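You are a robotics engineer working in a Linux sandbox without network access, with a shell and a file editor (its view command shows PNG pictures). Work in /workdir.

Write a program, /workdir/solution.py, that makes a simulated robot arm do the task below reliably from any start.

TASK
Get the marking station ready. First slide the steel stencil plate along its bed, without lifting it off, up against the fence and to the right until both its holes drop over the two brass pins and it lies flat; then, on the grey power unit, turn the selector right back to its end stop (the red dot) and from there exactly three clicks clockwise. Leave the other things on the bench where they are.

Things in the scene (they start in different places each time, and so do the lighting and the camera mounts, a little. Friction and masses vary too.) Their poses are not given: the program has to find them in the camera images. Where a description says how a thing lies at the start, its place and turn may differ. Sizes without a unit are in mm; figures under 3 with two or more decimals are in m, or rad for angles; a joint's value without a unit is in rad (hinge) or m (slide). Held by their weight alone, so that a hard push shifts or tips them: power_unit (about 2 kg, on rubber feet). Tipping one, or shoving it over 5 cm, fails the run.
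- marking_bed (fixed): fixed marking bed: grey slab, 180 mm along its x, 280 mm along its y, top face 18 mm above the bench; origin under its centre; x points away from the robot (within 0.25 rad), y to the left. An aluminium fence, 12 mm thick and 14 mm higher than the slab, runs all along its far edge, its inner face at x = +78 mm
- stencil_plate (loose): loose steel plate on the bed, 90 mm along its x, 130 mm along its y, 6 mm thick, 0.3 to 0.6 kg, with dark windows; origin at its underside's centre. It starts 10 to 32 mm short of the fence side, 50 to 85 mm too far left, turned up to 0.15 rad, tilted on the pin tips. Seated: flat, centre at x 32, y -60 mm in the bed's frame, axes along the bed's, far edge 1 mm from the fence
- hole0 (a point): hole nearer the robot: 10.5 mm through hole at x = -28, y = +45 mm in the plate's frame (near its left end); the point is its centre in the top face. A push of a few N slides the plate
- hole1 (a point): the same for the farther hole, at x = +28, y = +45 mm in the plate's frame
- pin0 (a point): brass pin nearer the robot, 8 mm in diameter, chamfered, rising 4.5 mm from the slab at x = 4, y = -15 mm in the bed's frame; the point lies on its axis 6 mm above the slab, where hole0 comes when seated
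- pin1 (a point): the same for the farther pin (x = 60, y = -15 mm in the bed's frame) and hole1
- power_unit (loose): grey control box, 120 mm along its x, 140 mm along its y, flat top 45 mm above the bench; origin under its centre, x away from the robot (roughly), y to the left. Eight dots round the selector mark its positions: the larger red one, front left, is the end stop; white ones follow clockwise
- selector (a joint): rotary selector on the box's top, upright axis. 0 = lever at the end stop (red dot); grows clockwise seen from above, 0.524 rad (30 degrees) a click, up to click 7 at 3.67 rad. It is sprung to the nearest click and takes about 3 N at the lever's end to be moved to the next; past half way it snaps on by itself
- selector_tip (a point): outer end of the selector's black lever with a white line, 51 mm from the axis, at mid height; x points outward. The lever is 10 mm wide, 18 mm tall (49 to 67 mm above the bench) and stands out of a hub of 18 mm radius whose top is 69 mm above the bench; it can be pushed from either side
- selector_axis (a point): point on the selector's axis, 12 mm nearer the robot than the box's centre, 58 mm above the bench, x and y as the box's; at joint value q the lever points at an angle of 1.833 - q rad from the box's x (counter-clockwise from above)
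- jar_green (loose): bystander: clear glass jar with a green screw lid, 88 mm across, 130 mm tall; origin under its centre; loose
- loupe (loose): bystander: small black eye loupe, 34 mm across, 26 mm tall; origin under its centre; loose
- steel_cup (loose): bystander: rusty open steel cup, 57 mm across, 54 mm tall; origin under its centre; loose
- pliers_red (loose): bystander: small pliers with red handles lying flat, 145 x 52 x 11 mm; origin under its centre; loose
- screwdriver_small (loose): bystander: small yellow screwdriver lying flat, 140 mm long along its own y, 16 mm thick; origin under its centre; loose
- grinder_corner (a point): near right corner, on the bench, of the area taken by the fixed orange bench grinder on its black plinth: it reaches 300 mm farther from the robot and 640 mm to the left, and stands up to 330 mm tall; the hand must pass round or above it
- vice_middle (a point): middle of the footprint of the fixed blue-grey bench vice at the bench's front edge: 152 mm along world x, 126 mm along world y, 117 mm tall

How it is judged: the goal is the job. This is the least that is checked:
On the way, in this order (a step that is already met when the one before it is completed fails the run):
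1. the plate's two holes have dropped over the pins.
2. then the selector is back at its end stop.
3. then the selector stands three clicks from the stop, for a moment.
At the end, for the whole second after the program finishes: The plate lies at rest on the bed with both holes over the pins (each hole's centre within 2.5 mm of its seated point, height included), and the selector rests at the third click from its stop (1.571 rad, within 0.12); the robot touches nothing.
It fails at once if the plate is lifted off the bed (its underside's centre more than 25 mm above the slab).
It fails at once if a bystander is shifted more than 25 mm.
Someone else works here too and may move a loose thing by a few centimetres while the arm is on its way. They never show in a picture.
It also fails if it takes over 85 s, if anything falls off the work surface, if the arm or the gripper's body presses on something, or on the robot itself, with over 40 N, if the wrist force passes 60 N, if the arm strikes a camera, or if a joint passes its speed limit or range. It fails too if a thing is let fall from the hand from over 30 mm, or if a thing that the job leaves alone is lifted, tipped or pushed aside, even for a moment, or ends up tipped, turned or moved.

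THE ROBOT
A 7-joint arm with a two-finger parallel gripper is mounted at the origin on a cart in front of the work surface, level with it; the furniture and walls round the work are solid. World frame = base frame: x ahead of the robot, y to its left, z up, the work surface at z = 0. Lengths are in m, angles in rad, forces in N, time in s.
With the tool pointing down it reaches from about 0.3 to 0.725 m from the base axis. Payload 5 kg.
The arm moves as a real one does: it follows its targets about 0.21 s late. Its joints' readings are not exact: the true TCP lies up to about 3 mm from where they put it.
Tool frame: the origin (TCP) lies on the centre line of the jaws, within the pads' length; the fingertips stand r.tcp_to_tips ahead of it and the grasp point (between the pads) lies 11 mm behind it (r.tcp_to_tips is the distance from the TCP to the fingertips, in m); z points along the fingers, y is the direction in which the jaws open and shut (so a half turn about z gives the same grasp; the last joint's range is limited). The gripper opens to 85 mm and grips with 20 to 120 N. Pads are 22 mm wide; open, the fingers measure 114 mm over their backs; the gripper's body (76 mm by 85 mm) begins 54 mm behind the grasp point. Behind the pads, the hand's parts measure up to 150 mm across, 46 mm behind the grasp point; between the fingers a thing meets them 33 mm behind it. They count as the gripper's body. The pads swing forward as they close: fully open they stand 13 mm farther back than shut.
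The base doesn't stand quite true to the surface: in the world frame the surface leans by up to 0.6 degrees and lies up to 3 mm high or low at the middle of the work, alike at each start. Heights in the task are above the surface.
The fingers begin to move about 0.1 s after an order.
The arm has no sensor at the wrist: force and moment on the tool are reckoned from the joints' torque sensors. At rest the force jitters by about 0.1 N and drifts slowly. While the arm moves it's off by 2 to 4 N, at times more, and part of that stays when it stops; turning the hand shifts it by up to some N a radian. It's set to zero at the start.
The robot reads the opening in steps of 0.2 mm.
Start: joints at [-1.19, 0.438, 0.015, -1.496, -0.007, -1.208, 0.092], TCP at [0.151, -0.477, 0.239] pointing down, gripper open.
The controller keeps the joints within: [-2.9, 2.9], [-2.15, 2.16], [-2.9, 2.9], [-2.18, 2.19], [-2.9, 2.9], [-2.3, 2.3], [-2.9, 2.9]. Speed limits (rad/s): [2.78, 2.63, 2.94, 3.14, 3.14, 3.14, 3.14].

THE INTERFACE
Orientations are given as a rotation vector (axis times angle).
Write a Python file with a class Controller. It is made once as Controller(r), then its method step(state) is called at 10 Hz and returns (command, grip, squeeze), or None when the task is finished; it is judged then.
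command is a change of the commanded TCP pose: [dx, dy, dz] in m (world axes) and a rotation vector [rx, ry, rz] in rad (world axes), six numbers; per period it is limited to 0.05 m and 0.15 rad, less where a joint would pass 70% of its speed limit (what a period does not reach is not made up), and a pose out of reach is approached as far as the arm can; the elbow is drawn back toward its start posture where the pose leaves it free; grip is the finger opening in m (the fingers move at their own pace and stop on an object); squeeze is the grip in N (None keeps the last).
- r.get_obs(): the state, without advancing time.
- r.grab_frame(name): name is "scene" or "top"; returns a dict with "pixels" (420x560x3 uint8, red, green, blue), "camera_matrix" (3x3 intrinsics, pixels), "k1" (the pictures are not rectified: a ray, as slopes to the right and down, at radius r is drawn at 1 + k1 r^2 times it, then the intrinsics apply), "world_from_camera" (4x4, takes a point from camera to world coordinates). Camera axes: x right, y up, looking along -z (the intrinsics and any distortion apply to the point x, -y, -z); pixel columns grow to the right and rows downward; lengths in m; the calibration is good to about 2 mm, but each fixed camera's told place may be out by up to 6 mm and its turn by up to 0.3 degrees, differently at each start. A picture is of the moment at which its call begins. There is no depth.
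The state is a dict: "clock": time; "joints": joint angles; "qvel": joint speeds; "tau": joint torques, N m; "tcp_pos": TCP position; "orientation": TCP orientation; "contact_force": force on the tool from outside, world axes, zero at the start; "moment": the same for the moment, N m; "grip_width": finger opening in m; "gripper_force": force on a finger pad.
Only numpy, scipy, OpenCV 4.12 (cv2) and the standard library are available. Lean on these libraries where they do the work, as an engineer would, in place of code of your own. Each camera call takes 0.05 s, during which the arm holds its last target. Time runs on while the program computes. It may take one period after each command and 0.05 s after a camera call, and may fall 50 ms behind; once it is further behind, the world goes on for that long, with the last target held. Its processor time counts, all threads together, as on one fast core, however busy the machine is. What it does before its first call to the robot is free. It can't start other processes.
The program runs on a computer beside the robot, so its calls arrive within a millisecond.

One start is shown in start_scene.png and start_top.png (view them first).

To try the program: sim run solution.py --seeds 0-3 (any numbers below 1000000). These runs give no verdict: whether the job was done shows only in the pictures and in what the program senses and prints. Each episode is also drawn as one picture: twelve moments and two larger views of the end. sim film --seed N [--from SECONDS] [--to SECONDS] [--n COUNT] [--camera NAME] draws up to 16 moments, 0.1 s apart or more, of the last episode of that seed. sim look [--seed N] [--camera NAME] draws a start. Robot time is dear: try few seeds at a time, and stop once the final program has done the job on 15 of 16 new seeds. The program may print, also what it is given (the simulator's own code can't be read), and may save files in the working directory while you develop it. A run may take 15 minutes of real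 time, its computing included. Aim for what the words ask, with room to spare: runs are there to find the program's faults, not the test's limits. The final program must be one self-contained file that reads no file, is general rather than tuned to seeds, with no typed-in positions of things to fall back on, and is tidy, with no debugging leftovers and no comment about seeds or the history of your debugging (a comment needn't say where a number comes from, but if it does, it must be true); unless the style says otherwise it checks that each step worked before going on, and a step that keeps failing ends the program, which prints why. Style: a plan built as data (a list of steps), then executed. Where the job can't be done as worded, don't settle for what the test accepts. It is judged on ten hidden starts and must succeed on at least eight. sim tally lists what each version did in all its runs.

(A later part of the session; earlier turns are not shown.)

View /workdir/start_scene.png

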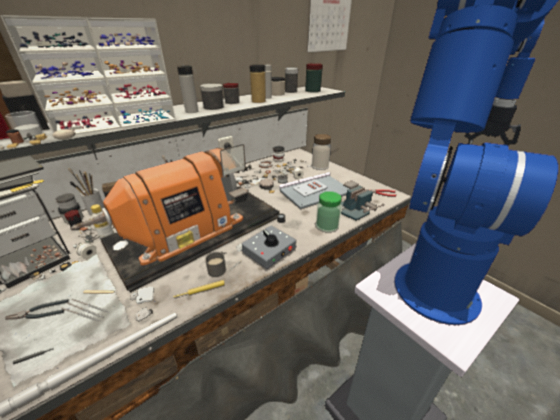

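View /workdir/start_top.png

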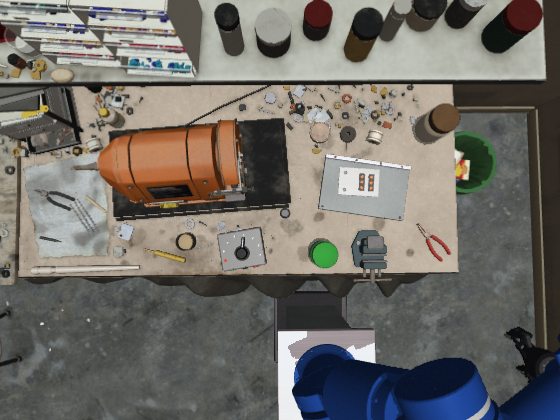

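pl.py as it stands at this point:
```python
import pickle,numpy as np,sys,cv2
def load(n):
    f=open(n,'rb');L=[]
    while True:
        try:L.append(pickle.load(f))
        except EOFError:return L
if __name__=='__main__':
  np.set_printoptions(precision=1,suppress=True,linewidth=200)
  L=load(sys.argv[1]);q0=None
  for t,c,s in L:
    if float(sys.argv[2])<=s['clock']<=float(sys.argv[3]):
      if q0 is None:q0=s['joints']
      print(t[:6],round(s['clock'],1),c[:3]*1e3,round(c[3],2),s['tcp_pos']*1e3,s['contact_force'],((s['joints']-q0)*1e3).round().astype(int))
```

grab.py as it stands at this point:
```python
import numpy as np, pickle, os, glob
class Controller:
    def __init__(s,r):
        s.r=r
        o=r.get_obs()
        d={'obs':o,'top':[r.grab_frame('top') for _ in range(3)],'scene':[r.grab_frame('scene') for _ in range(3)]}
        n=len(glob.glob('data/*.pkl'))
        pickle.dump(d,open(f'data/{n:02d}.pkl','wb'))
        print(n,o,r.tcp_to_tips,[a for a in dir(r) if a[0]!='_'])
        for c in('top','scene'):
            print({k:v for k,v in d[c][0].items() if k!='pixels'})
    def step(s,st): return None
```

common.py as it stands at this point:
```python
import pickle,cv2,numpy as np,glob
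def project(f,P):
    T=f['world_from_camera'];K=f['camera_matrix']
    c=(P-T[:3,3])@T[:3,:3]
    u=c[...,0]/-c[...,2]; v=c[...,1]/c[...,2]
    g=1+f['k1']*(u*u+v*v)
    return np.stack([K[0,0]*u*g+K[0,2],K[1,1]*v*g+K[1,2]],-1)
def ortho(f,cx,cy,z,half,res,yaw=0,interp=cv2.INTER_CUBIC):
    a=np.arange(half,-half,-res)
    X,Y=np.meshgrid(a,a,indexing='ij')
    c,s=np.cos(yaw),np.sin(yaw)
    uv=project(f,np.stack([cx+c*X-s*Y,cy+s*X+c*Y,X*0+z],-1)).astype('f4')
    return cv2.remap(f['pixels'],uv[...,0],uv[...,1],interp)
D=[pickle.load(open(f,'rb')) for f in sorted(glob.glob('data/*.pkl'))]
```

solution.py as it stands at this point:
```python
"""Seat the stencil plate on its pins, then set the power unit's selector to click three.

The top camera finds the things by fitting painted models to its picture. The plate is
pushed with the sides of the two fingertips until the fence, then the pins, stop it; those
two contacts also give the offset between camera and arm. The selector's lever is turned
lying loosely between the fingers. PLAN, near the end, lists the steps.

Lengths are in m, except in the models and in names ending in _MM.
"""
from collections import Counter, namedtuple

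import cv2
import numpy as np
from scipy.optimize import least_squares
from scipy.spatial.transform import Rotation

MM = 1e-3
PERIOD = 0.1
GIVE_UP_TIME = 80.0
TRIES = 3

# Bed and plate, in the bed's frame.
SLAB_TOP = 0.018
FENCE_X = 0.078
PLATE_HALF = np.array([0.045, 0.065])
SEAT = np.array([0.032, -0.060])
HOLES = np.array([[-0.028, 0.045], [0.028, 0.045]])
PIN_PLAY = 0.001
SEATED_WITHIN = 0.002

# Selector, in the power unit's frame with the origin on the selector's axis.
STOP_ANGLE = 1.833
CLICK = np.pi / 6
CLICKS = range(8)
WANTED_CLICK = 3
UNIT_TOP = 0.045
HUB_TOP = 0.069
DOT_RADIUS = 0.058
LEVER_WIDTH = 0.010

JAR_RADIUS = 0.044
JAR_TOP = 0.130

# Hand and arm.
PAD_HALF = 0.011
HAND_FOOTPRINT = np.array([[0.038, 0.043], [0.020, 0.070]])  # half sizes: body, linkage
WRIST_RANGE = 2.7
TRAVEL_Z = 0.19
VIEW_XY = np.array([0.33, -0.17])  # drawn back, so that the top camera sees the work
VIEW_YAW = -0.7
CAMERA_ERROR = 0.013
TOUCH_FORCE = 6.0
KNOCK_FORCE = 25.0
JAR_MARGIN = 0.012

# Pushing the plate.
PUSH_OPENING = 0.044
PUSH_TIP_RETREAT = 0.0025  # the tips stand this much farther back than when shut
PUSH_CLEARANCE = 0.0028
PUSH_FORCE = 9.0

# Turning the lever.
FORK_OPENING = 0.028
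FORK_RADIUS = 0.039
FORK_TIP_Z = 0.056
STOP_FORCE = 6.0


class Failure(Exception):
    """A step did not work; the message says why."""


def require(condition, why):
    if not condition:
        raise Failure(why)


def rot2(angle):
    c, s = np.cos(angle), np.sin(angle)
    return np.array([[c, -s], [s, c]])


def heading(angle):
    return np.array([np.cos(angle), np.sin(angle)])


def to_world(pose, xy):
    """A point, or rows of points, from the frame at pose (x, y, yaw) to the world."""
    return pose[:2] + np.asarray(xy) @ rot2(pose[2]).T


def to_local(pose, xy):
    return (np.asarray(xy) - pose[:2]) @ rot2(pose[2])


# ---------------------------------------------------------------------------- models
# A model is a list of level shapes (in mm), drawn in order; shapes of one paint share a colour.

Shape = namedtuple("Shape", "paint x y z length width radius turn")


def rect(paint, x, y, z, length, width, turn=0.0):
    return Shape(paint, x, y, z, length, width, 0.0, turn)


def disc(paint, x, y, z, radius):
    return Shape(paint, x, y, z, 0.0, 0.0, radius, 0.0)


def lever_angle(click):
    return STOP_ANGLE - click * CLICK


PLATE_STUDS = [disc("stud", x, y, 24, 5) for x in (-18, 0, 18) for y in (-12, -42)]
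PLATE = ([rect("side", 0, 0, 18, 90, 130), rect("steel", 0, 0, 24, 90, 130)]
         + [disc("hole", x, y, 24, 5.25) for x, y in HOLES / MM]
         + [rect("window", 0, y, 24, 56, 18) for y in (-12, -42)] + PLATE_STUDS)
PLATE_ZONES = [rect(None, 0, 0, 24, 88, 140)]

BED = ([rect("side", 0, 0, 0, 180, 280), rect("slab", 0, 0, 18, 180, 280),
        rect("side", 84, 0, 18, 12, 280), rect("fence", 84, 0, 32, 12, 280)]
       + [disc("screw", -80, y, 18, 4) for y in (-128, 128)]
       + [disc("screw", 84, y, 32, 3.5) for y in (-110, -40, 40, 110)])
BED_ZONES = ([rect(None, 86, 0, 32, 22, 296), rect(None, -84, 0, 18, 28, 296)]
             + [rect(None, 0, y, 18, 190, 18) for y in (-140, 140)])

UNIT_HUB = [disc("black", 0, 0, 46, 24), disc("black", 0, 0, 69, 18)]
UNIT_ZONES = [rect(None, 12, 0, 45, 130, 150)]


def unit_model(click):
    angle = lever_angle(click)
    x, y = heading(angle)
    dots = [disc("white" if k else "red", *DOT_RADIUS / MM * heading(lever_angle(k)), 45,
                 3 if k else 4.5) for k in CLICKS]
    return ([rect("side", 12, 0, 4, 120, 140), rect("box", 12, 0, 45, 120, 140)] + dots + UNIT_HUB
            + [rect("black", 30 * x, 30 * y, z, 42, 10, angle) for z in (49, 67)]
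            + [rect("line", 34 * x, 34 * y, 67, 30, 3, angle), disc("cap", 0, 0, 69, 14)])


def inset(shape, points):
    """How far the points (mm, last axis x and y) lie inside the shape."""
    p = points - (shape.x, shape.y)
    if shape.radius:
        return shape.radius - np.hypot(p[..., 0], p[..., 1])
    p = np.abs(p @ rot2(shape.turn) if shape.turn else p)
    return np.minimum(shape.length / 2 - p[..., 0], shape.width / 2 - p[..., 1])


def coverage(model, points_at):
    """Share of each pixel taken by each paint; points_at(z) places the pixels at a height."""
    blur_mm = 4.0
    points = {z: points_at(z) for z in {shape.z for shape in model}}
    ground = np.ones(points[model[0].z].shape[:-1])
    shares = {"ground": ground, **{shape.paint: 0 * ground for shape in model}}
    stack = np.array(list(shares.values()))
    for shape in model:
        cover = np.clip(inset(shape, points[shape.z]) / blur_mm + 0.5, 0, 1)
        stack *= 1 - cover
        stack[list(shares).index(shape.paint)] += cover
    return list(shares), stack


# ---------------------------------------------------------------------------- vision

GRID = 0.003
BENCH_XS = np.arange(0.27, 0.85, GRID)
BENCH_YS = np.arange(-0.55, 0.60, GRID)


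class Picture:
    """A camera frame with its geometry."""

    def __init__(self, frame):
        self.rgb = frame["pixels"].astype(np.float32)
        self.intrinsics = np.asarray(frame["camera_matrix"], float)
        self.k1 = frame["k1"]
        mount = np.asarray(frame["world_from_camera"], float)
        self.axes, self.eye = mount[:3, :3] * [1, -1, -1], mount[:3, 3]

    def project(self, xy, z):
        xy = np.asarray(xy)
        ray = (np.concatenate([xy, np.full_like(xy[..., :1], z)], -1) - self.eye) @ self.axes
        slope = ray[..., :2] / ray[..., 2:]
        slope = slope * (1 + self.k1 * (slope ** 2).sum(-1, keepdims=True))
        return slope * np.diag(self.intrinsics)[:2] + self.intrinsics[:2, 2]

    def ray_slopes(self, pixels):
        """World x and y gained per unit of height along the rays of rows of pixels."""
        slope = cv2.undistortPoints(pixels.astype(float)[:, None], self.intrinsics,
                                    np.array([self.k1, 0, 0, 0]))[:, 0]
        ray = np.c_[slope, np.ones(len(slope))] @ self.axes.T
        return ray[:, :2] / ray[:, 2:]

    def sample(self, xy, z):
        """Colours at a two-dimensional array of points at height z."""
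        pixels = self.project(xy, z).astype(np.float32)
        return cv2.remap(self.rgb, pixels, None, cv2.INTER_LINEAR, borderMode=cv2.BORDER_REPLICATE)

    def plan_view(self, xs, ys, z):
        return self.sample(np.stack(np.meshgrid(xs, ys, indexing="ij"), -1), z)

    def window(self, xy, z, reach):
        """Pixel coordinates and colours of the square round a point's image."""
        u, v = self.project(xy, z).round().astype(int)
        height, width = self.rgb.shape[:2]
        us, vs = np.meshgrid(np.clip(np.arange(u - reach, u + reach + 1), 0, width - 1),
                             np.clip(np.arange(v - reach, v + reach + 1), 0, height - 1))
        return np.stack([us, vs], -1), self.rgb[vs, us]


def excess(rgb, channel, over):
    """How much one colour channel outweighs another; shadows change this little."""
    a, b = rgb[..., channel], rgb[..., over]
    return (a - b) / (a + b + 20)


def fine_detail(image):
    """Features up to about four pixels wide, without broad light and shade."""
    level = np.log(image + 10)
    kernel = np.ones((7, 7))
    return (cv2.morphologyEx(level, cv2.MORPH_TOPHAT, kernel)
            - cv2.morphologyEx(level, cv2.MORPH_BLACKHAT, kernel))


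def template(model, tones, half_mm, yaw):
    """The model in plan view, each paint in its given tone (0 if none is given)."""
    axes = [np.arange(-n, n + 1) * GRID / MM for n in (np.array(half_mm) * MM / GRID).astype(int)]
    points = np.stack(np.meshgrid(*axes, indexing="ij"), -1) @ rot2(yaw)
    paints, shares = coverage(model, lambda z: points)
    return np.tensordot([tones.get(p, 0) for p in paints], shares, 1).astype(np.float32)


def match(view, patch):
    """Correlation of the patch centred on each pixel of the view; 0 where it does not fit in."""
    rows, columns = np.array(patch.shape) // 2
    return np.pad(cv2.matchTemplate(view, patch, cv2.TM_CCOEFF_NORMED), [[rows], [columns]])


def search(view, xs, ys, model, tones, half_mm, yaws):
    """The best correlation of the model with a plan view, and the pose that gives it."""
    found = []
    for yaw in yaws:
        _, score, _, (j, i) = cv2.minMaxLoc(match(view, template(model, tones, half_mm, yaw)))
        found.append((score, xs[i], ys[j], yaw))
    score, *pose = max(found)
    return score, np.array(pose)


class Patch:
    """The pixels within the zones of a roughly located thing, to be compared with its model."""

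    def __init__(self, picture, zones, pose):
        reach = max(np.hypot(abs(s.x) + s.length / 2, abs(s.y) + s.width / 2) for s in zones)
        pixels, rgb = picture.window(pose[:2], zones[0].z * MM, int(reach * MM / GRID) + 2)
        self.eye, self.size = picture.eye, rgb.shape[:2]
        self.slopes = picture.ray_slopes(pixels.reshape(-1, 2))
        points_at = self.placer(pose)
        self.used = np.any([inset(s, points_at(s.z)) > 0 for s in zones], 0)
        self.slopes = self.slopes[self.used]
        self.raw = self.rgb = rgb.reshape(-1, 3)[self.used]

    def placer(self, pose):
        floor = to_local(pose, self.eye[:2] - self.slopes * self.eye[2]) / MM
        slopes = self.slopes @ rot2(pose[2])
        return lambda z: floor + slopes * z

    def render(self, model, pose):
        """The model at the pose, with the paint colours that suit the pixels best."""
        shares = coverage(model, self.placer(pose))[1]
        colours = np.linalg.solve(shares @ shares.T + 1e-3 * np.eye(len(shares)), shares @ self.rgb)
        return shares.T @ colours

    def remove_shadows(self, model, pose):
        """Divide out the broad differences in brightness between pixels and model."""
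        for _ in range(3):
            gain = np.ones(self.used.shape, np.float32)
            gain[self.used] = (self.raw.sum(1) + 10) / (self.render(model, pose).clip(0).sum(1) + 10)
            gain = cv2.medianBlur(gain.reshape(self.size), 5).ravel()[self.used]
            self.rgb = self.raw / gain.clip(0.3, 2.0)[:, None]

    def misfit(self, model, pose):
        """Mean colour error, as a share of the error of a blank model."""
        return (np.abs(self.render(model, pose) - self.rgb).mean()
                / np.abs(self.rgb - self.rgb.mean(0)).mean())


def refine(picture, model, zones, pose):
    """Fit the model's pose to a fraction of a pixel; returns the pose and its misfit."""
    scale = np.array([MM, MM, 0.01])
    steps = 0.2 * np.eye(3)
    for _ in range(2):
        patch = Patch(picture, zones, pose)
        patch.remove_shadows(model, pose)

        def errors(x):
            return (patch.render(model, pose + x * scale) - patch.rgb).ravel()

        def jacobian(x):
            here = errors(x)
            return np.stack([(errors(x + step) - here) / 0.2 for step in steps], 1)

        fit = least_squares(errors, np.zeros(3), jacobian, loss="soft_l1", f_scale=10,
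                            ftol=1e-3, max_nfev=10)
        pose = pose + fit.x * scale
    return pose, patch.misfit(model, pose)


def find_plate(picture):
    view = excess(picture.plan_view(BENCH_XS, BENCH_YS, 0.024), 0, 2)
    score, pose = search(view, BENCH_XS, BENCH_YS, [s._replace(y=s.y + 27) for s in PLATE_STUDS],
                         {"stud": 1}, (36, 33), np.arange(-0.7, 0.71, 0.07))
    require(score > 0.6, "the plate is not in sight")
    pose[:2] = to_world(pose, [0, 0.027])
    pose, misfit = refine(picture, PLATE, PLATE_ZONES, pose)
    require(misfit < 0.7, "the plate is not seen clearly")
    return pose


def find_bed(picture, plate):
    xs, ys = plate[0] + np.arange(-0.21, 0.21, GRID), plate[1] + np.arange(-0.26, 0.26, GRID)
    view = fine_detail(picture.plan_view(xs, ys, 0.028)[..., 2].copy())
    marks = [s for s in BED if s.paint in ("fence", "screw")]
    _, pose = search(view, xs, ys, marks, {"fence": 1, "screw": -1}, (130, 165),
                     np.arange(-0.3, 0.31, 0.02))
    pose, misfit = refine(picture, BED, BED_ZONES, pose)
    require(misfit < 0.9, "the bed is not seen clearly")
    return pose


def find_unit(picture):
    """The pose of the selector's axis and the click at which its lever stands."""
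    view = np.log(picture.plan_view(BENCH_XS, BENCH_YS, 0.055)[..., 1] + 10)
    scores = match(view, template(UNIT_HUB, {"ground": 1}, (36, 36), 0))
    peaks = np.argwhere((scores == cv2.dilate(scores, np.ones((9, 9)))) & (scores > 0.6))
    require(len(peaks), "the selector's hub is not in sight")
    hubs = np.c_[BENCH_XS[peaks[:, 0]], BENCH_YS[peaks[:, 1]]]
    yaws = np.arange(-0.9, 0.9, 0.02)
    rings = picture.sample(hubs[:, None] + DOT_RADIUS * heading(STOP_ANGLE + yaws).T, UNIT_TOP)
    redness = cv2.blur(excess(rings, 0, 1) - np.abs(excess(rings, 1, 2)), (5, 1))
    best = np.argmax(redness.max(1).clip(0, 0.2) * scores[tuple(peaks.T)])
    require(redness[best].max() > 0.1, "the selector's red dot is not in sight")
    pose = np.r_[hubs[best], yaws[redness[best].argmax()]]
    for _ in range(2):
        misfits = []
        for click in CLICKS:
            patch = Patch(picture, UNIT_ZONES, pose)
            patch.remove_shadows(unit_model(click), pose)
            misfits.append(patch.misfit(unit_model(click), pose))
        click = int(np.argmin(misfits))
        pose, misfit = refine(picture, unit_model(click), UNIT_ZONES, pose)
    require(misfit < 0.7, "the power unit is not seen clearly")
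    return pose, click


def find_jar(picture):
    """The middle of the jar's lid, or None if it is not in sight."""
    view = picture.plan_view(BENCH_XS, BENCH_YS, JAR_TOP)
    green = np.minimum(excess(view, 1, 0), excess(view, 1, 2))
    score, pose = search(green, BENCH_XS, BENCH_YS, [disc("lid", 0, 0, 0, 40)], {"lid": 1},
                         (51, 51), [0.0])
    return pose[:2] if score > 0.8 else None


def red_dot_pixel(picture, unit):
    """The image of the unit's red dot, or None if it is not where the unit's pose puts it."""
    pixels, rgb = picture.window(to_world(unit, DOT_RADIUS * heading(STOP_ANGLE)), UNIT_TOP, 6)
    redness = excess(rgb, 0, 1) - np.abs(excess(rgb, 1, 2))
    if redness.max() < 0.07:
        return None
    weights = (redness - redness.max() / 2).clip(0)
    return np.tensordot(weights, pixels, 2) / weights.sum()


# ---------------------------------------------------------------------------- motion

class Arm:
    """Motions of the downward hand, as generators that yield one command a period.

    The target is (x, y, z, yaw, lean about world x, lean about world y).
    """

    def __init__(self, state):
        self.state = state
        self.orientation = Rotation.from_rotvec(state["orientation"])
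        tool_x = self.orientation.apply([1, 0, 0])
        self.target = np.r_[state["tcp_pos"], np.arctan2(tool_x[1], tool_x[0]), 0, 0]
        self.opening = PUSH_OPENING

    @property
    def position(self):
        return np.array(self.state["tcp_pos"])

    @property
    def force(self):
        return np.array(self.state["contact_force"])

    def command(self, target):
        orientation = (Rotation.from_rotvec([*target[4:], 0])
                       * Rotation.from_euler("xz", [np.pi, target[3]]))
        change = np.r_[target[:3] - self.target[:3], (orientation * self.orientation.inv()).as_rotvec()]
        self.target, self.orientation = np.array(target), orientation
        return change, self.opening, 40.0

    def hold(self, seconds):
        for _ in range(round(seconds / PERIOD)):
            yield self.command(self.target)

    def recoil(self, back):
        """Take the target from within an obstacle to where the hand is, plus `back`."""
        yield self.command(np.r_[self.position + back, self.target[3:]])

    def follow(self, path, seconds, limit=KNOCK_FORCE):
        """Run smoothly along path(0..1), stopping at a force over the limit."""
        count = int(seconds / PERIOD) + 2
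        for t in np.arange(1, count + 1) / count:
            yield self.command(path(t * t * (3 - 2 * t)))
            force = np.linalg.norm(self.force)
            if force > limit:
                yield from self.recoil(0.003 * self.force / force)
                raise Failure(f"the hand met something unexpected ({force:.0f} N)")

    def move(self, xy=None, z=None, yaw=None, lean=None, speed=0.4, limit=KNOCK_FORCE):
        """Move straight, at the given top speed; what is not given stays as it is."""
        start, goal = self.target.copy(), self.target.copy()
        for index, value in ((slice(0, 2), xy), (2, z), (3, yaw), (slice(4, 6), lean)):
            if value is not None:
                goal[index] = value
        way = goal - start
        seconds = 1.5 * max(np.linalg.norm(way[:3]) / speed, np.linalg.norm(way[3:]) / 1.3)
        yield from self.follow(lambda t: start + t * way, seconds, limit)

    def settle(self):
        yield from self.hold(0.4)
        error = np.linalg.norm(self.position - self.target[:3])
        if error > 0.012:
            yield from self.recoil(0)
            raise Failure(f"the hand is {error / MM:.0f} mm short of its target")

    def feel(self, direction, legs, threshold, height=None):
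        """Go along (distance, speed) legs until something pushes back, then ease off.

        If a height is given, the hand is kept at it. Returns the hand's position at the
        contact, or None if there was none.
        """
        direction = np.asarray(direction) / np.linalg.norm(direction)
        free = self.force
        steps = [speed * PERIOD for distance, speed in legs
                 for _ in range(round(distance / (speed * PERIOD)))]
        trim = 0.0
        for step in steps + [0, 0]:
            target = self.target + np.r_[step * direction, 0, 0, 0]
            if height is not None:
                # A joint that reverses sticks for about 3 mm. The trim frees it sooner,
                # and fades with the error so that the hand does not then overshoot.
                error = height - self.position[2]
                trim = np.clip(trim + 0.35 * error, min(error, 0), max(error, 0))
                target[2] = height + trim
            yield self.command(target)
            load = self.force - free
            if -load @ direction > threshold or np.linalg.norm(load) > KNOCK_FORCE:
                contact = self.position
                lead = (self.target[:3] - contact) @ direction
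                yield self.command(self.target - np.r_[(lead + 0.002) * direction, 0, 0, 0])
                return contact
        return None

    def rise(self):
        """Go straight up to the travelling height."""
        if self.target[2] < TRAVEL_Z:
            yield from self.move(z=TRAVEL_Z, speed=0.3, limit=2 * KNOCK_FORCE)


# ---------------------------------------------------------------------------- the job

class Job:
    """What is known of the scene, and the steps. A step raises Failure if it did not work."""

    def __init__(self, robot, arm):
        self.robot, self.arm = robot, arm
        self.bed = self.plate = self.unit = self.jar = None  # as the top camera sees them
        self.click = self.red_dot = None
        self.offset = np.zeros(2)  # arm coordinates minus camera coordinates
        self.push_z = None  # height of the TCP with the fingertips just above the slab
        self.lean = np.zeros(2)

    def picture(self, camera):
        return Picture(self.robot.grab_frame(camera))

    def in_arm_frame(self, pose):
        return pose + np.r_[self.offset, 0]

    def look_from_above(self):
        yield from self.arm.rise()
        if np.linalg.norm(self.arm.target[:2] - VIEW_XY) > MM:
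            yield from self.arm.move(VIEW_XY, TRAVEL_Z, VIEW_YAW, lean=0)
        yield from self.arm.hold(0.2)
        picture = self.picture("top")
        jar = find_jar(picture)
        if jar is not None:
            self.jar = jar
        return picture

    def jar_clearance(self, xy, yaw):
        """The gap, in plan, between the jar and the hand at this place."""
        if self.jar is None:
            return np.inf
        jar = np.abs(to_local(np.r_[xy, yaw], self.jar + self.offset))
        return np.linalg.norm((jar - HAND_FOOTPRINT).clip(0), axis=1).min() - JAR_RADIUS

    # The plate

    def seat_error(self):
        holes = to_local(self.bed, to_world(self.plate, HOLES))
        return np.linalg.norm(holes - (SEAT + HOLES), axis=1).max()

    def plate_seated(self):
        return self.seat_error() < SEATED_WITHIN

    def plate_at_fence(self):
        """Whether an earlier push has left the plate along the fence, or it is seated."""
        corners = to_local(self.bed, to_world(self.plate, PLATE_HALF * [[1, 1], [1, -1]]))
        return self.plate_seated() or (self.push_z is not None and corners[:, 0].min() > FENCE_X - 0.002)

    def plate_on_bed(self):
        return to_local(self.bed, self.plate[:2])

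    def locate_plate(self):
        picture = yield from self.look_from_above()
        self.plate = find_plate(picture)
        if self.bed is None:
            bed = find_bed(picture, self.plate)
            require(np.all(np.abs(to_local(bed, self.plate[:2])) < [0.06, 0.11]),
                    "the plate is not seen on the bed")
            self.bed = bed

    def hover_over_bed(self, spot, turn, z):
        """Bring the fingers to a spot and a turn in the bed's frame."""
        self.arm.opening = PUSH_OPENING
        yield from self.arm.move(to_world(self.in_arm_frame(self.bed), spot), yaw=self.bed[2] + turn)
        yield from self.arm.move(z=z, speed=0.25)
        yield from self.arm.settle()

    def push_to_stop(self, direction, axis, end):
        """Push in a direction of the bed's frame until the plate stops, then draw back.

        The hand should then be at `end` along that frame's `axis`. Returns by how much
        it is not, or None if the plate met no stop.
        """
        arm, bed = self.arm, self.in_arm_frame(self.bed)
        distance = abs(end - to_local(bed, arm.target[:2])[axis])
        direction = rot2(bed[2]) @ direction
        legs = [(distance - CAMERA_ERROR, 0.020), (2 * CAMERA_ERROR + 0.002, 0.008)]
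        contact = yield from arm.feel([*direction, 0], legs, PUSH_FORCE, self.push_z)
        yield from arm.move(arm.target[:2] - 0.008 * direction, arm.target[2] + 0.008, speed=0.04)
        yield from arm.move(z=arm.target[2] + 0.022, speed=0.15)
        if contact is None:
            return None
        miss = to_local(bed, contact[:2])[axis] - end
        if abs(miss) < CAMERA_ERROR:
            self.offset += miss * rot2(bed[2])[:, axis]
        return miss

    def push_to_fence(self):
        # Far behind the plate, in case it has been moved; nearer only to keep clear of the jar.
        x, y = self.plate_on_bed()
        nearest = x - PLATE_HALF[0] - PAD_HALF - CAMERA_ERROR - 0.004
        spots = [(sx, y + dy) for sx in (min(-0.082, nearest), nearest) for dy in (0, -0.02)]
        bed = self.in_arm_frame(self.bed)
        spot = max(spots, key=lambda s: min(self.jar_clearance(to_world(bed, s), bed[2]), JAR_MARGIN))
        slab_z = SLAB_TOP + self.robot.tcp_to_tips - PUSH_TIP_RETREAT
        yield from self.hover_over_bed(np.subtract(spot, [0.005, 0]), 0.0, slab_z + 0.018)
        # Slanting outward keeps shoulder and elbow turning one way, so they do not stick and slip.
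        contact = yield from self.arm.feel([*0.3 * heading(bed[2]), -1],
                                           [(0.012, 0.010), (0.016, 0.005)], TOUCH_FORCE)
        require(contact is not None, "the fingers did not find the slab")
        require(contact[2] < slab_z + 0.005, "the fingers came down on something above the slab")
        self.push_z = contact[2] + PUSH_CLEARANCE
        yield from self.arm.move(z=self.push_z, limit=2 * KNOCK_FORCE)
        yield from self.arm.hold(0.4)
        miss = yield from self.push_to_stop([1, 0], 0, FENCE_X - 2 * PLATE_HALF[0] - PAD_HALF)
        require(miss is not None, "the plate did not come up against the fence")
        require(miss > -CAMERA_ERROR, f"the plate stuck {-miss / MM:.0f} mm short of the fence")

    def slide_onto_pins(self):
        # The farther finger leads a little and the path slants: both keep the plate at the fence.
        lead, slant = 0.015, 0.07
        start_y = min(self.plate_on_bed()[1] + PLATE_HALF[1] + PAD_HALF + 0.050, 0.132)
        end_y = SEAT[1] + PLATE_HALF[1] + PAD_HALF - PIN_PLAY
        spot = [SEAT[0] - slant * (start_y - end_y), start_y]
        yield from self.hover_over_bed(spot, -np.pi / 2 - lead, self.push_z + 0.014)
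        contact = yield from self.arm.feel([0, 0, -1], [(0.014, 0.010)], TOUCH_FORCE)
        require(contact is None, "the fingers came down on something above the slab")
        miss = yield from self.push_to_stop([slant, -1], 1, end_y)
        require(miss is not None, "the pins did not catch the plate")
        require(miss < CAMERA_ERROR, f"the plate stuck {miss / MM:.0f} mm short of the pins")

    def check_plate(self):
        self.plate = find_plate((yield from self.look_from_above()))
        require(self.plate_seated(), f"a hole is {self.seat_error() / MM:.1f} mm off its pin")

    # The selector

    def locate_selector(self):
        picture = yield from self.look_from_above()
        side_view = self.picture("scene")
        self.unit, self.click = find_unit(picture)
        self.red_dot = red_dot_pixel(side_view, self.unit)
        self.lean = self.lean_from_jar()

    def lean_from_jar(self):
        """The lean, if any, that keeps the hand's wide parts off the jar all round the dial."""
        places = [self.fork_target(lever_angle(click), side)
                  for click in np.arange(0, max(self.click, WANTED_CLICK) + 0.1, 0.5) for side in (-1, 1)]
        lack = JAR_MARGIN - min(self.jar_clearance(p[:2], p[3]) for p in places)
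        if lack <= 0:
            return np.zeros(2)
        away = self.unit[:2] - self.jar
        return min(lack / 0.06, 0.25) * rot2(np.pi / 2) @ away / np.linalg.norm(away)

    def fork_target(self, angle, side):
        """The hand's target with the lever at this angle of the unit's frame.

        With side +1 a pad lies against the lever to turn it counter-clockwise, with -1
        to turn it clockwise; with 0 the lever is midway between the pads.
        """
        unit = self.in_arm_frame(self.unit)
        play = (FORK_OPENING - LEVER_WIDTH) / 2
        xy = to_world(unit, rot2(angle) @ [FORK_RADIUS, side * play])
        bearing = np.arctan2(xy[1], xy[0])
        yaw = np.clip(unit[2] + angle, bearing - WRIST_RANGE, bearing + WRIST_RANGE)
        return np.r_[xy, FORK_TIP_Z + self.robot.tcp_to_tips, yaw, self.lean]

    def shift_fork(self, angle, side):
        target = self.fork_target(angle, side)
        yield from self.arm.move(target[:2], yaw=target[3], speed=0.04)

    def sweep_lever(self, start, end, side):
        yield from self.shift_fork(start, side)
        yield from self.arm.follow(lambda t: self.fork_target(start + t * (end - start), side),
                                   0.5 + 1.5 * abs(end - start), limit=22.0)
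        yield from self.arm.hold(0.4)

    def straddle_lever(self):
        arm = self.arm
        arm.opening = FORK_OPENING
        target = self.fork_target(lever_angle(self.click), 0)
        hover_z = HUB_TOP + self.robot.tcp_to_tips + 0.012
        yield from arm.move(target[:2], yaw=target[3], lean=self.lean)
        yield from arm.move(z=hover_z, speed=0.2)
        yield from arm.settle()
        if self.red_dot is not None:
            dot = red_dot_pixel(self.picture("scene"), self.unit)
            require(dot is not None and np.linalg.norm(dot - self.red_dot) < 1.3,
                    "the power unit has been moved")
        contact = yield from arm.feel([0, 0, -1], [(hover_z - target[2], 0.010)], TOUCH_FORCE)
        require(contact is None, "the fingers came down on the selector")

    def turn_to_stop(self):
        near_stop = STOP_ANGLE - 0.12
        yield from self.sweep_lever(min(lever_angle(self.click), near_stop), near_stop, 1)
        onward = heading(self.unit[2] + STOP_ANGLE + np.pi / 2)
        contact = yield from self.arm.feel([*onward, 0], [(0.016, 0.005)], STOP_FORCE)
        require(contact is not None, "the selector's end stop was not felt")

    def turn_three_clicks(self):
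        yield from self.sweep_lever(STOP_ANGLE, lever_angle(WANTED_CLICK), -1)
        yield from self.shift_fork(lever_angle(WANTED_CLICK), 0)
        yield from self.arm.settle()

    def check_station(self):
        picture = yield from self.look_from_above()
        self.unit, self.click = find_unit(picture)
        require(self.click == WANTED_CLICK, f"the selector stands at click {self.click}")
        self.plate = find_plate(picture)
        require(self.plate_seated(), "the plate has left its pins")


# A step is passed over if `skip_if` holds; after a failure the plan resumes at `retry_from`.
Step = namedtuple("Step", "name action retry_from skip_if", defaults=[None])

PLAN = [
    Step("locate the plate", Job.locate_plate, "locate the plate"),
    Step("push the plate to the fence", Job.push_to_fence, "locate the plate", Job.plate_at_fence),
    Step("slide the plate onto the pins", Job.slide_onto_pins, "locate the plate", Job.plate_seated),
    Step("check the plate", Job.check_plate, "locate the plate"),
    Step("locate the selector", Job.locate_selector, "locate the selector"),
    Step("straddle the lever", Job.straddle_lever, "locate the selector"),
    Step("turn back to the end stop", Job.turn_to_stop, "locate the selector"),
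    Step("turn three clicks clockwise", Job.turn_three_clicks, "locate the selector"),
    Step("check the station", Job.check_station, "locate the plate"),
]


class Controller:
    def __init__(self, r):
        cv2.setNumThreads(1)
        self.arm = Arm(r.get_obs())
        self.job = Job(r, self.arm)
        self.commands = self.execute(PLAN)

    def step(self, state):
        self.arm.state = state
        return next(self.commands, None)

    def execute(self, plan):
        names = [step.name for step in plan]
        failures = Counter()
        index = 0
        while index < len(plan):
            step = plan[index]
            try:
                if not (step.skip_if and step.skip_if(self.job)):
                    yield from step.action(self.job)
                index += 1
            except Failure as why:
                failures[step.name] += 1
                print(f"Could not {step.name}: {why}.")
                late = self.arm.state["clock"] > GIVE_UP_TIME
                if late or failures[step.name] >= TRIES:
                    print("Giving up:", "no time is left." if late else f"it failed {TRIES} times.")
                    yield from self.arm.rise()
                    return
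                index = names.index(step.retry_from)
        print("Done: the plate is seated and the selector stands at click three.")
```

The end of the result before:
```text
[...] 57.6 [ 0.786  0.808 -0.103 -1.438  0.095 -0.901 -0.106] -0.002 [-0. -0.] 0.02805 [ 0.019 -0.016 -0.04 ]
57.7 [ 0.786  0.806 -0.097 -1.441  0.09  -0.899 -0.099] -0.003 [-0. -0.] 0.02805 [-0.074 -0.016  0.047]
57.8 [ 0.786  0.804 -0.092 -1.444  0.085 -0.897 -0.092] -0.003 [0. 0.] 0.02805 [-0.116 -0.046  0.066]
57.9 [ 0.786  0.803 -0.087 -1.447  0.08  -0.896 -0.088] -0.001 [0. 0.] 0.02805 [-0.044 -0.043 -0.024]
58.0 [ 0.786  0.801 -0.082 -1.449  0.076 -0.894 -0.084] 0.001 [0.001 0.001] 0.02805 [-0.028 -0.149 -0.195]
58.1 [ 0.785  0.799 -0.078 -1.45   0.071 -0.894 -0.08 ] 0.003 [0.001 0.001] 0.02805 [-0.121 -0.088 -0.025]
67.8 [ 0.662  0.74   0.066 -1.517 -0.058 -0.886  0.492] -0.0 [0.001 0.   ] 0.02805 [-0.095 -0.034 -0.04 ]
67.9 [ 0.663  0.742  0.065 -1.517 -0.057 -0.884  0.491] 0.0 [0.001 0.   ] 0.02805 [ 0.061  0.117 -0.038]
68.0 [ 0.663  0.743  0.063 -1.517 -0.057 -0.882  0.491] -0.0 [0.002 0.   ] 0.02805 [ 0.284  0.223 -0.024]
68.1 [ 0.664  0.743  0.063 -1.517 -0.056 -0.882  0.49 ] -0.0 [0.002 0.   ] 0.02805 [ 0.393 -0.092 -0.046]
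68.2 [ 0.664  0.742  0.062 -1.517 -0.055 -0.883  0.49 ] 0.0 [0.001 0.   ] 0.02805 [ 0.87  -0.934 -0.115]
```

```bash
cd /workdir; sim film --seed 2 --from 61 --to 62 --n 1 --camera top; python3 -c "
import cv2,glob,os
f=max(glob.glob('pics/part*'),key=os.path.getmtime);im=cv2.imread(f);print(im.shape);h,w=im.shape[:2]
cv2.imwrite('z.png',cv2.resize(im,None,fx=1600/w,fy=1600/w,interpolation=cv2.INTER_CUBIC))"
```

View /workdir/z.png

```text
picture: /workdir/pics/part_1_2.png
(450, 1200, 3)
```

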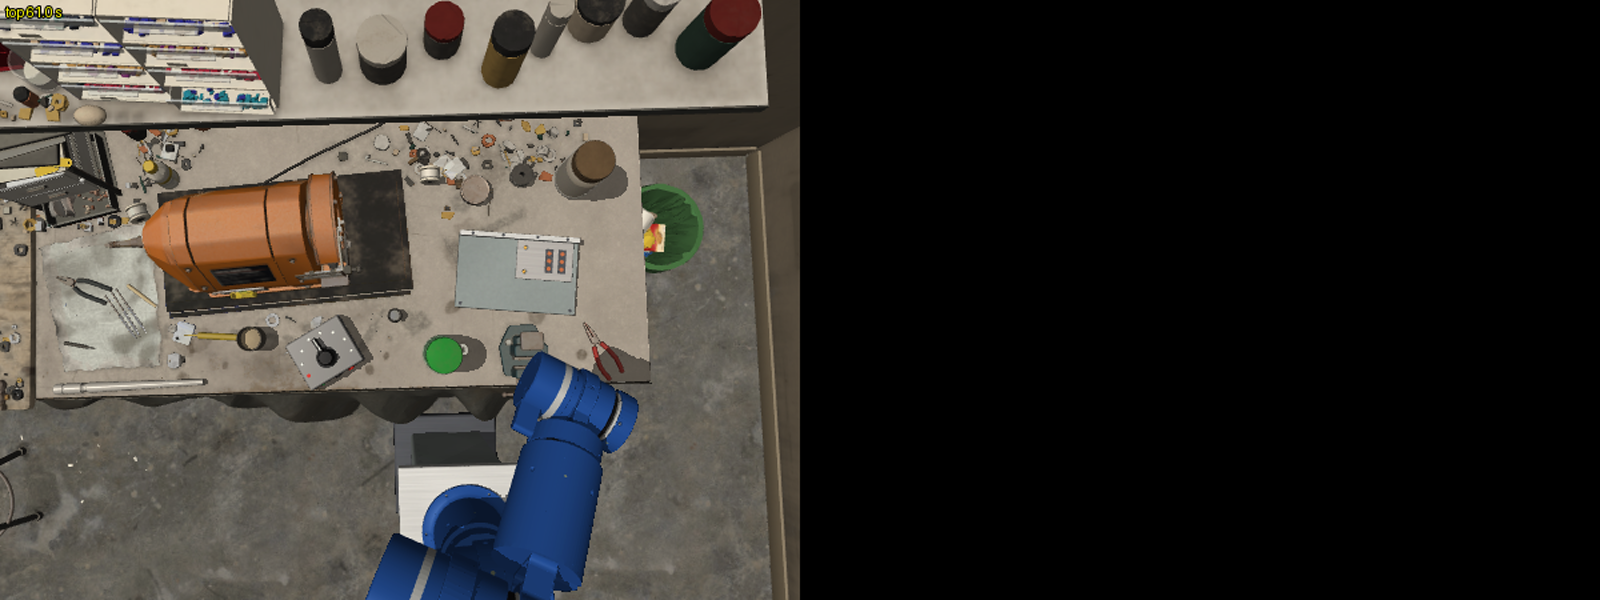

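```bash
cd /workdir; python3 pl.py log/b655_129.pkl 19.3 27.5|cut -c1-82 | awk 'NR%2==0'
cat > grab.py <<'E'
import pickle
class Controller:
    def __init__(s,r):
        d={'top':[r.grab_frame('top')],'scene':[r.grab_frame('scene')]}
        pickle.dump(d,open('data/x%d.pkl'%int(d['top'][0]['world_from_camera'][0,3]*1e7),'wb'))
    def step(s,st): return None
E
sim run grab.py --seeds 12-35 | tail -1; ls data | wc -l
```

```bash
cd /workdir; python3 - <<'E'
s=open('solution.py').read()
def rep(a,b):
    global s
    assert s.count(a)==1,a
    s=s.replace(a,b)
def between(a,b,new):
    global s
    i=s.index(a);j=s.index(b,i);s=s[:i]+new+s[j:]
between("    for _ in range(2):\n        misfits","def find_jar",'''    pose, _ = refine(picture, UNIT, UNIT_ZONES, pose)
    pose, misfit = refine(picture, UNIT + lever(read_click(picture, pose)), UNIT_ZONES, pose)
    require(misfit < 0.7, "the power unit is not seen clearly")
    return pose, read_click(picture, pose)


''')
rep("def find_unit(",'''def lever_stripes(picture, unit):
    """For each click, how much a band towards its dot shows a light line between dark sides."""
    along, across = np.meshgrid(np.arange(27, 48) * MM, np.arange(-6, 7) * MM, indexing="ij")
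    stripes = []
    for click in CLICKS:
        band = to_world(unit, np.stack([along, across], -1) @ rot2(lever_angle(click)).T)
        level = np.log(picture.sample(band, 0.067).mean(2) + 10)
        stripes.append(np.abs(np.diff(level, axis=1)).sum(1).mean())
    return np.array(stripes)


def read_click(picture, unit):
    return int(lever_stripes(picture, unit).argmax())


def find_unit(''')
between("UNIT_ZONES = [","def inset",'''UNIT = ([rect("side", 12, 0, 4, 120, 140), rect("box", 12, 0, 45, 120, 140)]
        + [disc("white" if k else "red", *DOT_RADIUS / MM * heading(lever_angle(k)), 45,
                3 if k else 4.5) for k in CLICKS]
        + UNIT_HUB + [disc("cap", 0, 0, 69, 14)])
UNIT_ZONES = [rect(None, 12, 0, 45, 130, 150)]


def lever(click):
    angle = lever_angle(click)
    x, y = 34 * heading(angle)
    return ([rect("black", x, y, z, 34, 10, angle) for z in (49, 67)]
            + [rect("line", x, y, 67, 30, 3, angle)])


''')
open('solution.py','w').write(s)
E
cat > tc.py <<'E'
from common import *
import solution as S
exec(open('tv.py').read().split('rng=')[1].split('def allf')[0].join(['rng=','']))
np.set_printoptions(precision=2,suppress=True,linewidth=200)
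F=[d['top'][0] for d in D]
for n in sorted(glob.glob('log/*.pics')): F+=[f for t,c,f in pickle.load(open(n,'rb')) if c=='top'][-1:]
T=[]
for f in F:
    pic=S.Picture(f);u,k=S.find_unit(pic);st=np.sort(S.lever_stripes(pic,u))[::-1];R=[]
    p=S.find_plate(pic);b=S.find_bed(pic,p);j=S.find_jar(pic)
    for n in range(4):
        q=S.Picture(shade(f,[pic.project(u[:2],0)]))
        try:
            U,K=S.find_unit(q);s=np.sort(S.lever_stripes(q,U))[::-1];R.append(round(float(s[0]/s[1]),1) if K==k and np.abs(U-u).max()<.03 else 'BAD')
        except S.Failure as e:R.append(str(e))
    print(u,k,st[:2],R,'bed',b,S.to_local(b,p[:2])*1e3,'jar',j,round(np.linalg.norm(j-u[:2]),3))
    im=ortho(f,*u[:2],.06,.08,.0008,u[2])[:200,:200].copy();cv2.putText(im,str(k),(5,190),0,1,(255,0,0),2);T.append(im)
T+=[T[0]*0]*(-len(T)%8)
cv2.imwrite('z.png',np.vstack([np.hstack(T[i:i+8]) for i in range(0,len(T),8)])[...,::-1])
E
OMP_NUM_THREADS=1 python3 tc.py
```

View /workdir/z.png

```text
slide  19.5 [655.2  -9.1  24.7] -1.35 [653.8  -5.6  24.6] [ 0.2 -0.4  0.4] [-5  0 
slide  19.7 [656.4 -13.   24.5] -1.35 [656.1  -9.5  26.3] [-1.8  0.3  0.3] [-14   
slide  19.9 [657.6 -16.8  23.3] -1.35 [657.6 -13.3  27.2] [ 0.3  0.1 -0.7] [-23   
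slide  20.1 [658.8 -20.6  21.9] -1.35 [659.1 -17.1  26.6] [-0.2  0.6 -1.1] [-32   
slide  20.3 [660.  -24.4  24.7] -1.35 [658.8 -20.9  23.2] [ 0.1  0.6 -1. ] [-41   
slide  20.5 [661.2 -28.2  25.7] -1.35 [659.8 -24.7  24.3] [ 0.3 -0.1 -0.5] [-50   
slide  20.7 [662.4 -32.   24.7] -1.35 [661.2 -28.6  25.5] [-0.7 -0.9  1.8] [-58   
slide  20.9 [663.6 -35.8  24. ] -1.35 [663.1 -32.4  26.5] [ 0.3 -0.1 -1.2] [-66   
slide  21.1 [664.8 -39.6  23.7] -1.35 [663.7 -36.2  24.6] [ 1.  -0.5  0.4] [-75  1
slide  21.3 [666.  -43.5  25. ] -1.35 [664.7 -40.   24.4] [ 0.3  2.2 -0.3] [-83  1
slide  21.5 [667.2 -47.3  24.7] -1.35 [666.3 -43.9  25.6] [-0.6  1.9  0.7] [-90  1
slide  21.7 [668.5 -51.1  24.1] -1.35 [667.3 -47.6  25.2] [-1.   1.8  0.4] [-98  2
slide  21.9 [669.7 -54.9  24.6] -1.35 [668.4 -51.2  24.8] [-2.8  2.4  4.6] [-105  
slide  22.1 [670.9 -58.7  24.5] -1.35 [669.5 -55.3  25. ] [-1.7  2.4  2.7] [-113  
slide  22.3 [672.1 -62.5  24.5] -1.35 [670.6 -59.1  24.9] [-3.8  1.8  4.1] [-120  
slide  22.5 [673.3 -66.3  24.5] -1.35 [671.7 -62.9  24.9] [-4.5  2.3  4.6] [-127  
slide  22.7 [674.5 -70.2  24.5] -1.35 [673.5 -66.7  25. ] [-1.9  2.7  1.4] [-134  
slide  22.9 [675.7 -74.   24.5] -1.35 [674.5 -70.5  25. ] [-2.4  3.1  2.9] [-141  
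slide  23.1 [676.9 -77.8  24.5] -1.35 [675.8 -74.3  25. ] [-3.1  4.   2.7] [-148  
slide  23.3 [678.1 -81.6  24.5] -1.35 [676.9 -78.2  25. ] [-2.7  2.1  3.2] [-155  
slide  23.5 [679.3 -85.4  24.4] -1.35 [678.3 -81.9  25. ] [-3.3  3.2  2.4] [-162  
slide  23.7 [680.5 -89.2  24.5] -1.35 [679.2 -85.7  24.9] [-2.8  2.4  2.2] [-168  
slide  23.9 [681.8 -93.   24.5] -1.35 [680.5 -89.5  25. ] [-4.   2.5  2.1] [-175  
slide  24.1 [682.2 -94.6  24.5] -1.35 [681.5 -92.9  24.9] [-5.9  1.9  2.4] [-181  
slide  24.3 [682.7 -96.1  24.5] -1.35 [682.  -94.9  24.9] [-6.   3.5  4.2] [-184  
slide  24.5 [683.2 -97.6  24.5] -1.35 [682.5 -96.4  25. ] [-6.2  3.9  3.1] [-187  
slide  24.7 [683.7 -99.1  24.5] -1.35 [682.8 -97.9  24.9] [-6.1  4.4  4.5] [-190  
slide  24.9 [ 684.2 -100.7   24.5] -1.35 [683.3 -99.4  24.9] [-6.2  3.   4.9] [-19
slide  25.1 [ 684.7 -102.2   24.5] -1.35 [ 683.7 -100.9   25. ] [-6.2  3.8  4.7] [
slide  25.3 [ 685.1 -103.7   24.5] -1.35 [ 684.  -102.4   24.9] [-7.   4.8  6.2] [
slide  25.5 [ 685.6 -105.2   24.5] -1.35 [ 684.4 -103.9   24.9] [-8.1  4.5  5.6] [
slide  25.7 [ 686.1 -106.8   24.5] -1.35 [ 685.5 -105.8   25.1] [-4.7  3.7  5.1] [
slide  25.9 [ 686.6 -108.3   24.2] -1.35 [ 686.1 -107.4   25.3] [-6.4  3.4  5.8] [
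slide  26.1 [ 687.1 -109.8   24.3] -1.35 [ 686.8 -109.1   25.1] [ 0.6 -0.5 -0.6] [
slide  26.3 [ 687.6 -111.3   24.5] -1.35 [ 687.8 -110.3   24.8] [ 0.7  0.6 -0.6] [
slide  26.5 [ 688.  -112.9   24.6] -1.35 [ 687.7 -111.7   25.1] [ 0.1  0.5 -1.2] [
slide  26.7 [ 688.5 -114.4   24.3] -1.35 [ 688.2 -113.    25.1] [0.4 1.5 0.8] [-21
slide  26.9 [ 689.  -115.9   24.5] -1.35 [ 688.4 -113.6   24.8] [-1.9  6.1  4.2] [
slide  27.1 [ 687.8 -112.    24.6] -1.35 [ 688.6 -113.9   24.8] [-4.6  9.6  5.7] [
slide  27.3 [ 687.1 -110.    26.7] -1.35 [ 688.6 -113.9   24.8] [-4.6  8.7  5.6] [
slide  27.5 [ 686.  -106.3   30.5] -1.35 [ 686.2 -112.9   23.1] [ 2.8  4.6 -1.6] [
24 run
36
```

```text
[0.43 0.28 0.18] 1 [2.51 0.05] [4.4, 10.7, 44.2, 30.1] bed [ 0.61 -0.24  0.1 ] [ 2.38 -7.63] jar [0.39 0.05] 0.226
[0.41 0.18 0.02] 5 [2.15 0.03] [73.3, 58.6, 14.3, 67.8] bed [ 0.65 -0.13  0.24] [15.48  4.33] jar [0.43 0.03] 0.153
[0.42 0.32 0.5 ] 6 [2.08 0.32] [6.5, 3.6, 6.7, 6.5] bed [ 0.6  -0.13 -0.1 ] [ 1.4  17.43] jar [0.42 0.06] 0.261
[ 0.42  0.3  -0.31] 7 [2.11 0.07] [2.3, 2.8, 6.2, 2.6] bed [ 0.61 -0.19  0.05] [ 0.76 19.94] jar [0.45 0.05] 0.256
[0.43 0.26 0.15] 6 [1.8  0.04] [4.9, 32.5, 3.7, 43.2] bed [ 0.59 -0.14  0.14] [14.32 23.31] jar [0.42 0.04] 0.23
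[0.44 0.25 0.3 ] 1 [1.89 0.06] [2.8, 2.4, 2.2, 7.1] bed [ 0.61 -0.09 -0.06] [22.63 13.76] jar [0.42 0.04] 0.221
[ 0.42  0.31 -0.34] 1 [2.05 0.09] [2.5, 2.3, 7.4, 23.2] bed [ 0.6  -0.08  0.07] [5.28 1.48] jar [0.43 0.02] 0.294
[ 0.42  0.36 -0.05] 4 [2.97 0.12] [24.0, 24.3, 25.7, 10.5] bed [ 0.62 -0.14 -0.16] [ 3.51 -4.82] jar [0.44 0.  ] 0.361
[0.43 0.28 0.18] 5 [2.42 0.05] [9.2, 44.4, 3.5, 45.3] bed [ 0.63 -0.16  0.07] [ 2.62 10.71] jar [0.41 0.01] 0.271
[0.41 0.31 0.08] 3 [2.72 0.07] [37.9, 33.6, 37.0, 2.6] bed [ 0.63 -0.07  0.11] [ 2.55 -8.17] jar [0.41 0.03] 0.274
[0.45 0.28 0.4 ] 4 [2.67 0.05] [16.2, 3.9, 51.1, 8.2] bed [ 0.61 -0.14 -0.2 ] [11.08  2.71] jar [0.4  0.04] 0.248
[0.41 0.26 0.3 ] 4 [3.51 0.36] [9.7, 8.1, 9.4, 2.9] bed [ 0.64 -0.14 -0.22] [2.43 3.76] jar [0.41 0.02] 0.242
[ 0.42  0.23 -0.24] 5 [2.14 0.06] [37.0, 38.4, 2.4, 6.9] bed [ 0.6  -0.14 -0.18] [14.62  1.85] jar [0.42 0.03] 0.207
[0.45 0.17 0.09] 6 [2.18 0.02] [87.0, 8.0, 5.8, 10.0] bed [ 0.65 -0.16 -0.08] [ 2.81 -4.08] jar [0.45 0.03] 0.145
[0.42 0.27 0.4 ] 3 [2.1  0.05] [4.9, 10.3, 11.2, 2.6] bed [ 0.67 -0.08 -0.23] [21.    1.66] jar [0.39 0.04] 0.24
[0.44 0.28 0.1 ] 5 [2.32 0.07] [31.1, 3.8, 15.4, 8.1] bed [ 0.64 -0.03  0.19] [22.87  5.77] jar [0.41 0.01] 0.275
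[0.42 0.22 0.03] 2 [2.34 0.03] [71.0, 65.6, 7.0, 4.0] bed [ 0.63 -0.18 -0.07] [14.49 -8.78] jar [0.42 0.04] 0.178
[0.4  0.22 0.08] 5 [2.06 0.08] [6.4, 6.4, 26.2, 3.5] bed [ 0.6  -0.13 -0.18] [21.12 23.35] jar [0.39 0.02] 0.197
[0.44 0.26 0.47] 5 [2.19 0.04] [54.1, 54.0, 29.9, 3.2] bed [ 0.62 -0.16  0.21] [11.    0.84] jar [0.44 0.03] 0.231
[0.41 0.14 0.17] 6 [1.68 0.02] [73.8, 66.4, 2.8, 3.6] bed [ 0.62 -0.2   0.05] [17.45 21.24] jar [ 0.42 -0.  ] 0.145
[0.41 0.31 0.11] 5 [2.25 0.06] [7.4, 38.4, 36.9, 3.2] bed [ 0.65 -0.08  0.23] [16.92 23.25] jar [0.39 0.04] 0.267
[ 0.41  0.29 -0.01] 3 [2.35 0.09] [29.5, 5.4, 4.9, 24.8] bed [ 0.65 -0.14  0.25] [7.29 4.3 ] jar [0.42 0.04] 0.252
[ 0.42  0.23 -0.27] 6 [1.45 0.14] [3.9, 10.3, 1.6, 2.2] bed [ 0.61 -0.17  0.19] [ 3.81 -4.39] jar [0.45 0.06] 0.172
[0.41 0.23 0.3 ] 2 [2.4 0.2] [5.1, 4.9, 12.2, 12.8] bed [ 0.6  -0.14 -0.22] [13.8  -3.24] jar [0.41 0.05] 0.181
[ 0.41  0.37 -0.2 ] 6 [2.46 0.12] [8.1, 6.5, 8.9, 3.2] bed [ 0.61 -0.14 -0.08] [21.1  18.53] jar [0.44 0.02] 0.354
[0.42 0.28 0.48] 2 [2.27 0.06] [4.2, 2.9, 3.6, 7.1] bed [ 0.6  -0.14  0.01] [ 8.88 16.27] jar [0.43 0.07] 0.209
[0.42 0.25 0.28] 4 [2.05 0.12] [17.8, 17.2, 3.3, 3.2] bed [ 0.59 -0.25 -0.05] [ 3.75 24.62] jar [0.41 0.05] 0.196
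[ 0.42  0.18 -0.43] 3 [2.48 0.04] [14.9, 10.8, 63.6, 8.7] bed [ 0.61 -0.14  0.12] [13.67  0.55] jar [0.42 0.01] 0.176
[ 0.42  0.34 -0.06] 2 [2.37 0.11] [10.6, 22.8, 24.2, 3.5] bed [ 0.61 -0.16 -0.22] [22.5  -1.43] jar [0.38 0.03] 0.319
[0.42 0.3  0.32] 7 [2.26 0.07] [32.0, 3.6, 3.5, 32.0] bed [ 0.62 -0.18 -0.21] [14.85 24.95] jar [0.41 0.02] 0.288
[0.42 0.25 0.35] 4 [3.   0.06] [52.5, 9.0, 6.0, 68.9] bed [ 0.64 -0.07 -0.01] [5.2  9.17] jar [0.39 0.05] 0.203
[ 0.44  0.21 -0.18] 6 [1.7  0.05] [32.2, 8.3, 32.0, 2.6] bed [ 0.62 -0.09 -0.07] [16.66 11.09] jar [0.39 0.01] 0.204
[ 0.4   0.27 -0.12] 5 [1.66 0.06] [29.4, 2.4, 34.2, 13.4] bed [ 0.64 -0.11 -0.06] [15.73 13.03] jar [0.41 0.04] 0.222
[0.43 0.23 0.29] 1 [2.24 0.08] [8.0, 9.3, 3.7, 5.4] bed [ 0.63 -0.24  0.2 ] [ 8.82 -3.16] jar [0.42 0.06] 0.166
[0.44 0.25 0.01] 3 [2.57 0.08] [4.1, 28.3, 30.6, 3.6] bed [ 0.62 -0.16  0.03] [20.67 11.68] jar [0.4  0.04] 0.216
[ 0.39  0.22 -0.06] 7 [2.08 0.06] [40.3, 40.0, 30.3, 39.1] bed [ 0.61 -0.14 -0.2 ] [15.35 25.52] jar [0.42 0.01] 0.209
[0.41 0.18 0.02] 3 [1.75 0.36] [3.4, 4.6, 5.0, 4.8] bed [ 0.65 -0.13  0.24] [ 31.14 -59.27] jar [0.43 0.03] 0.153
```

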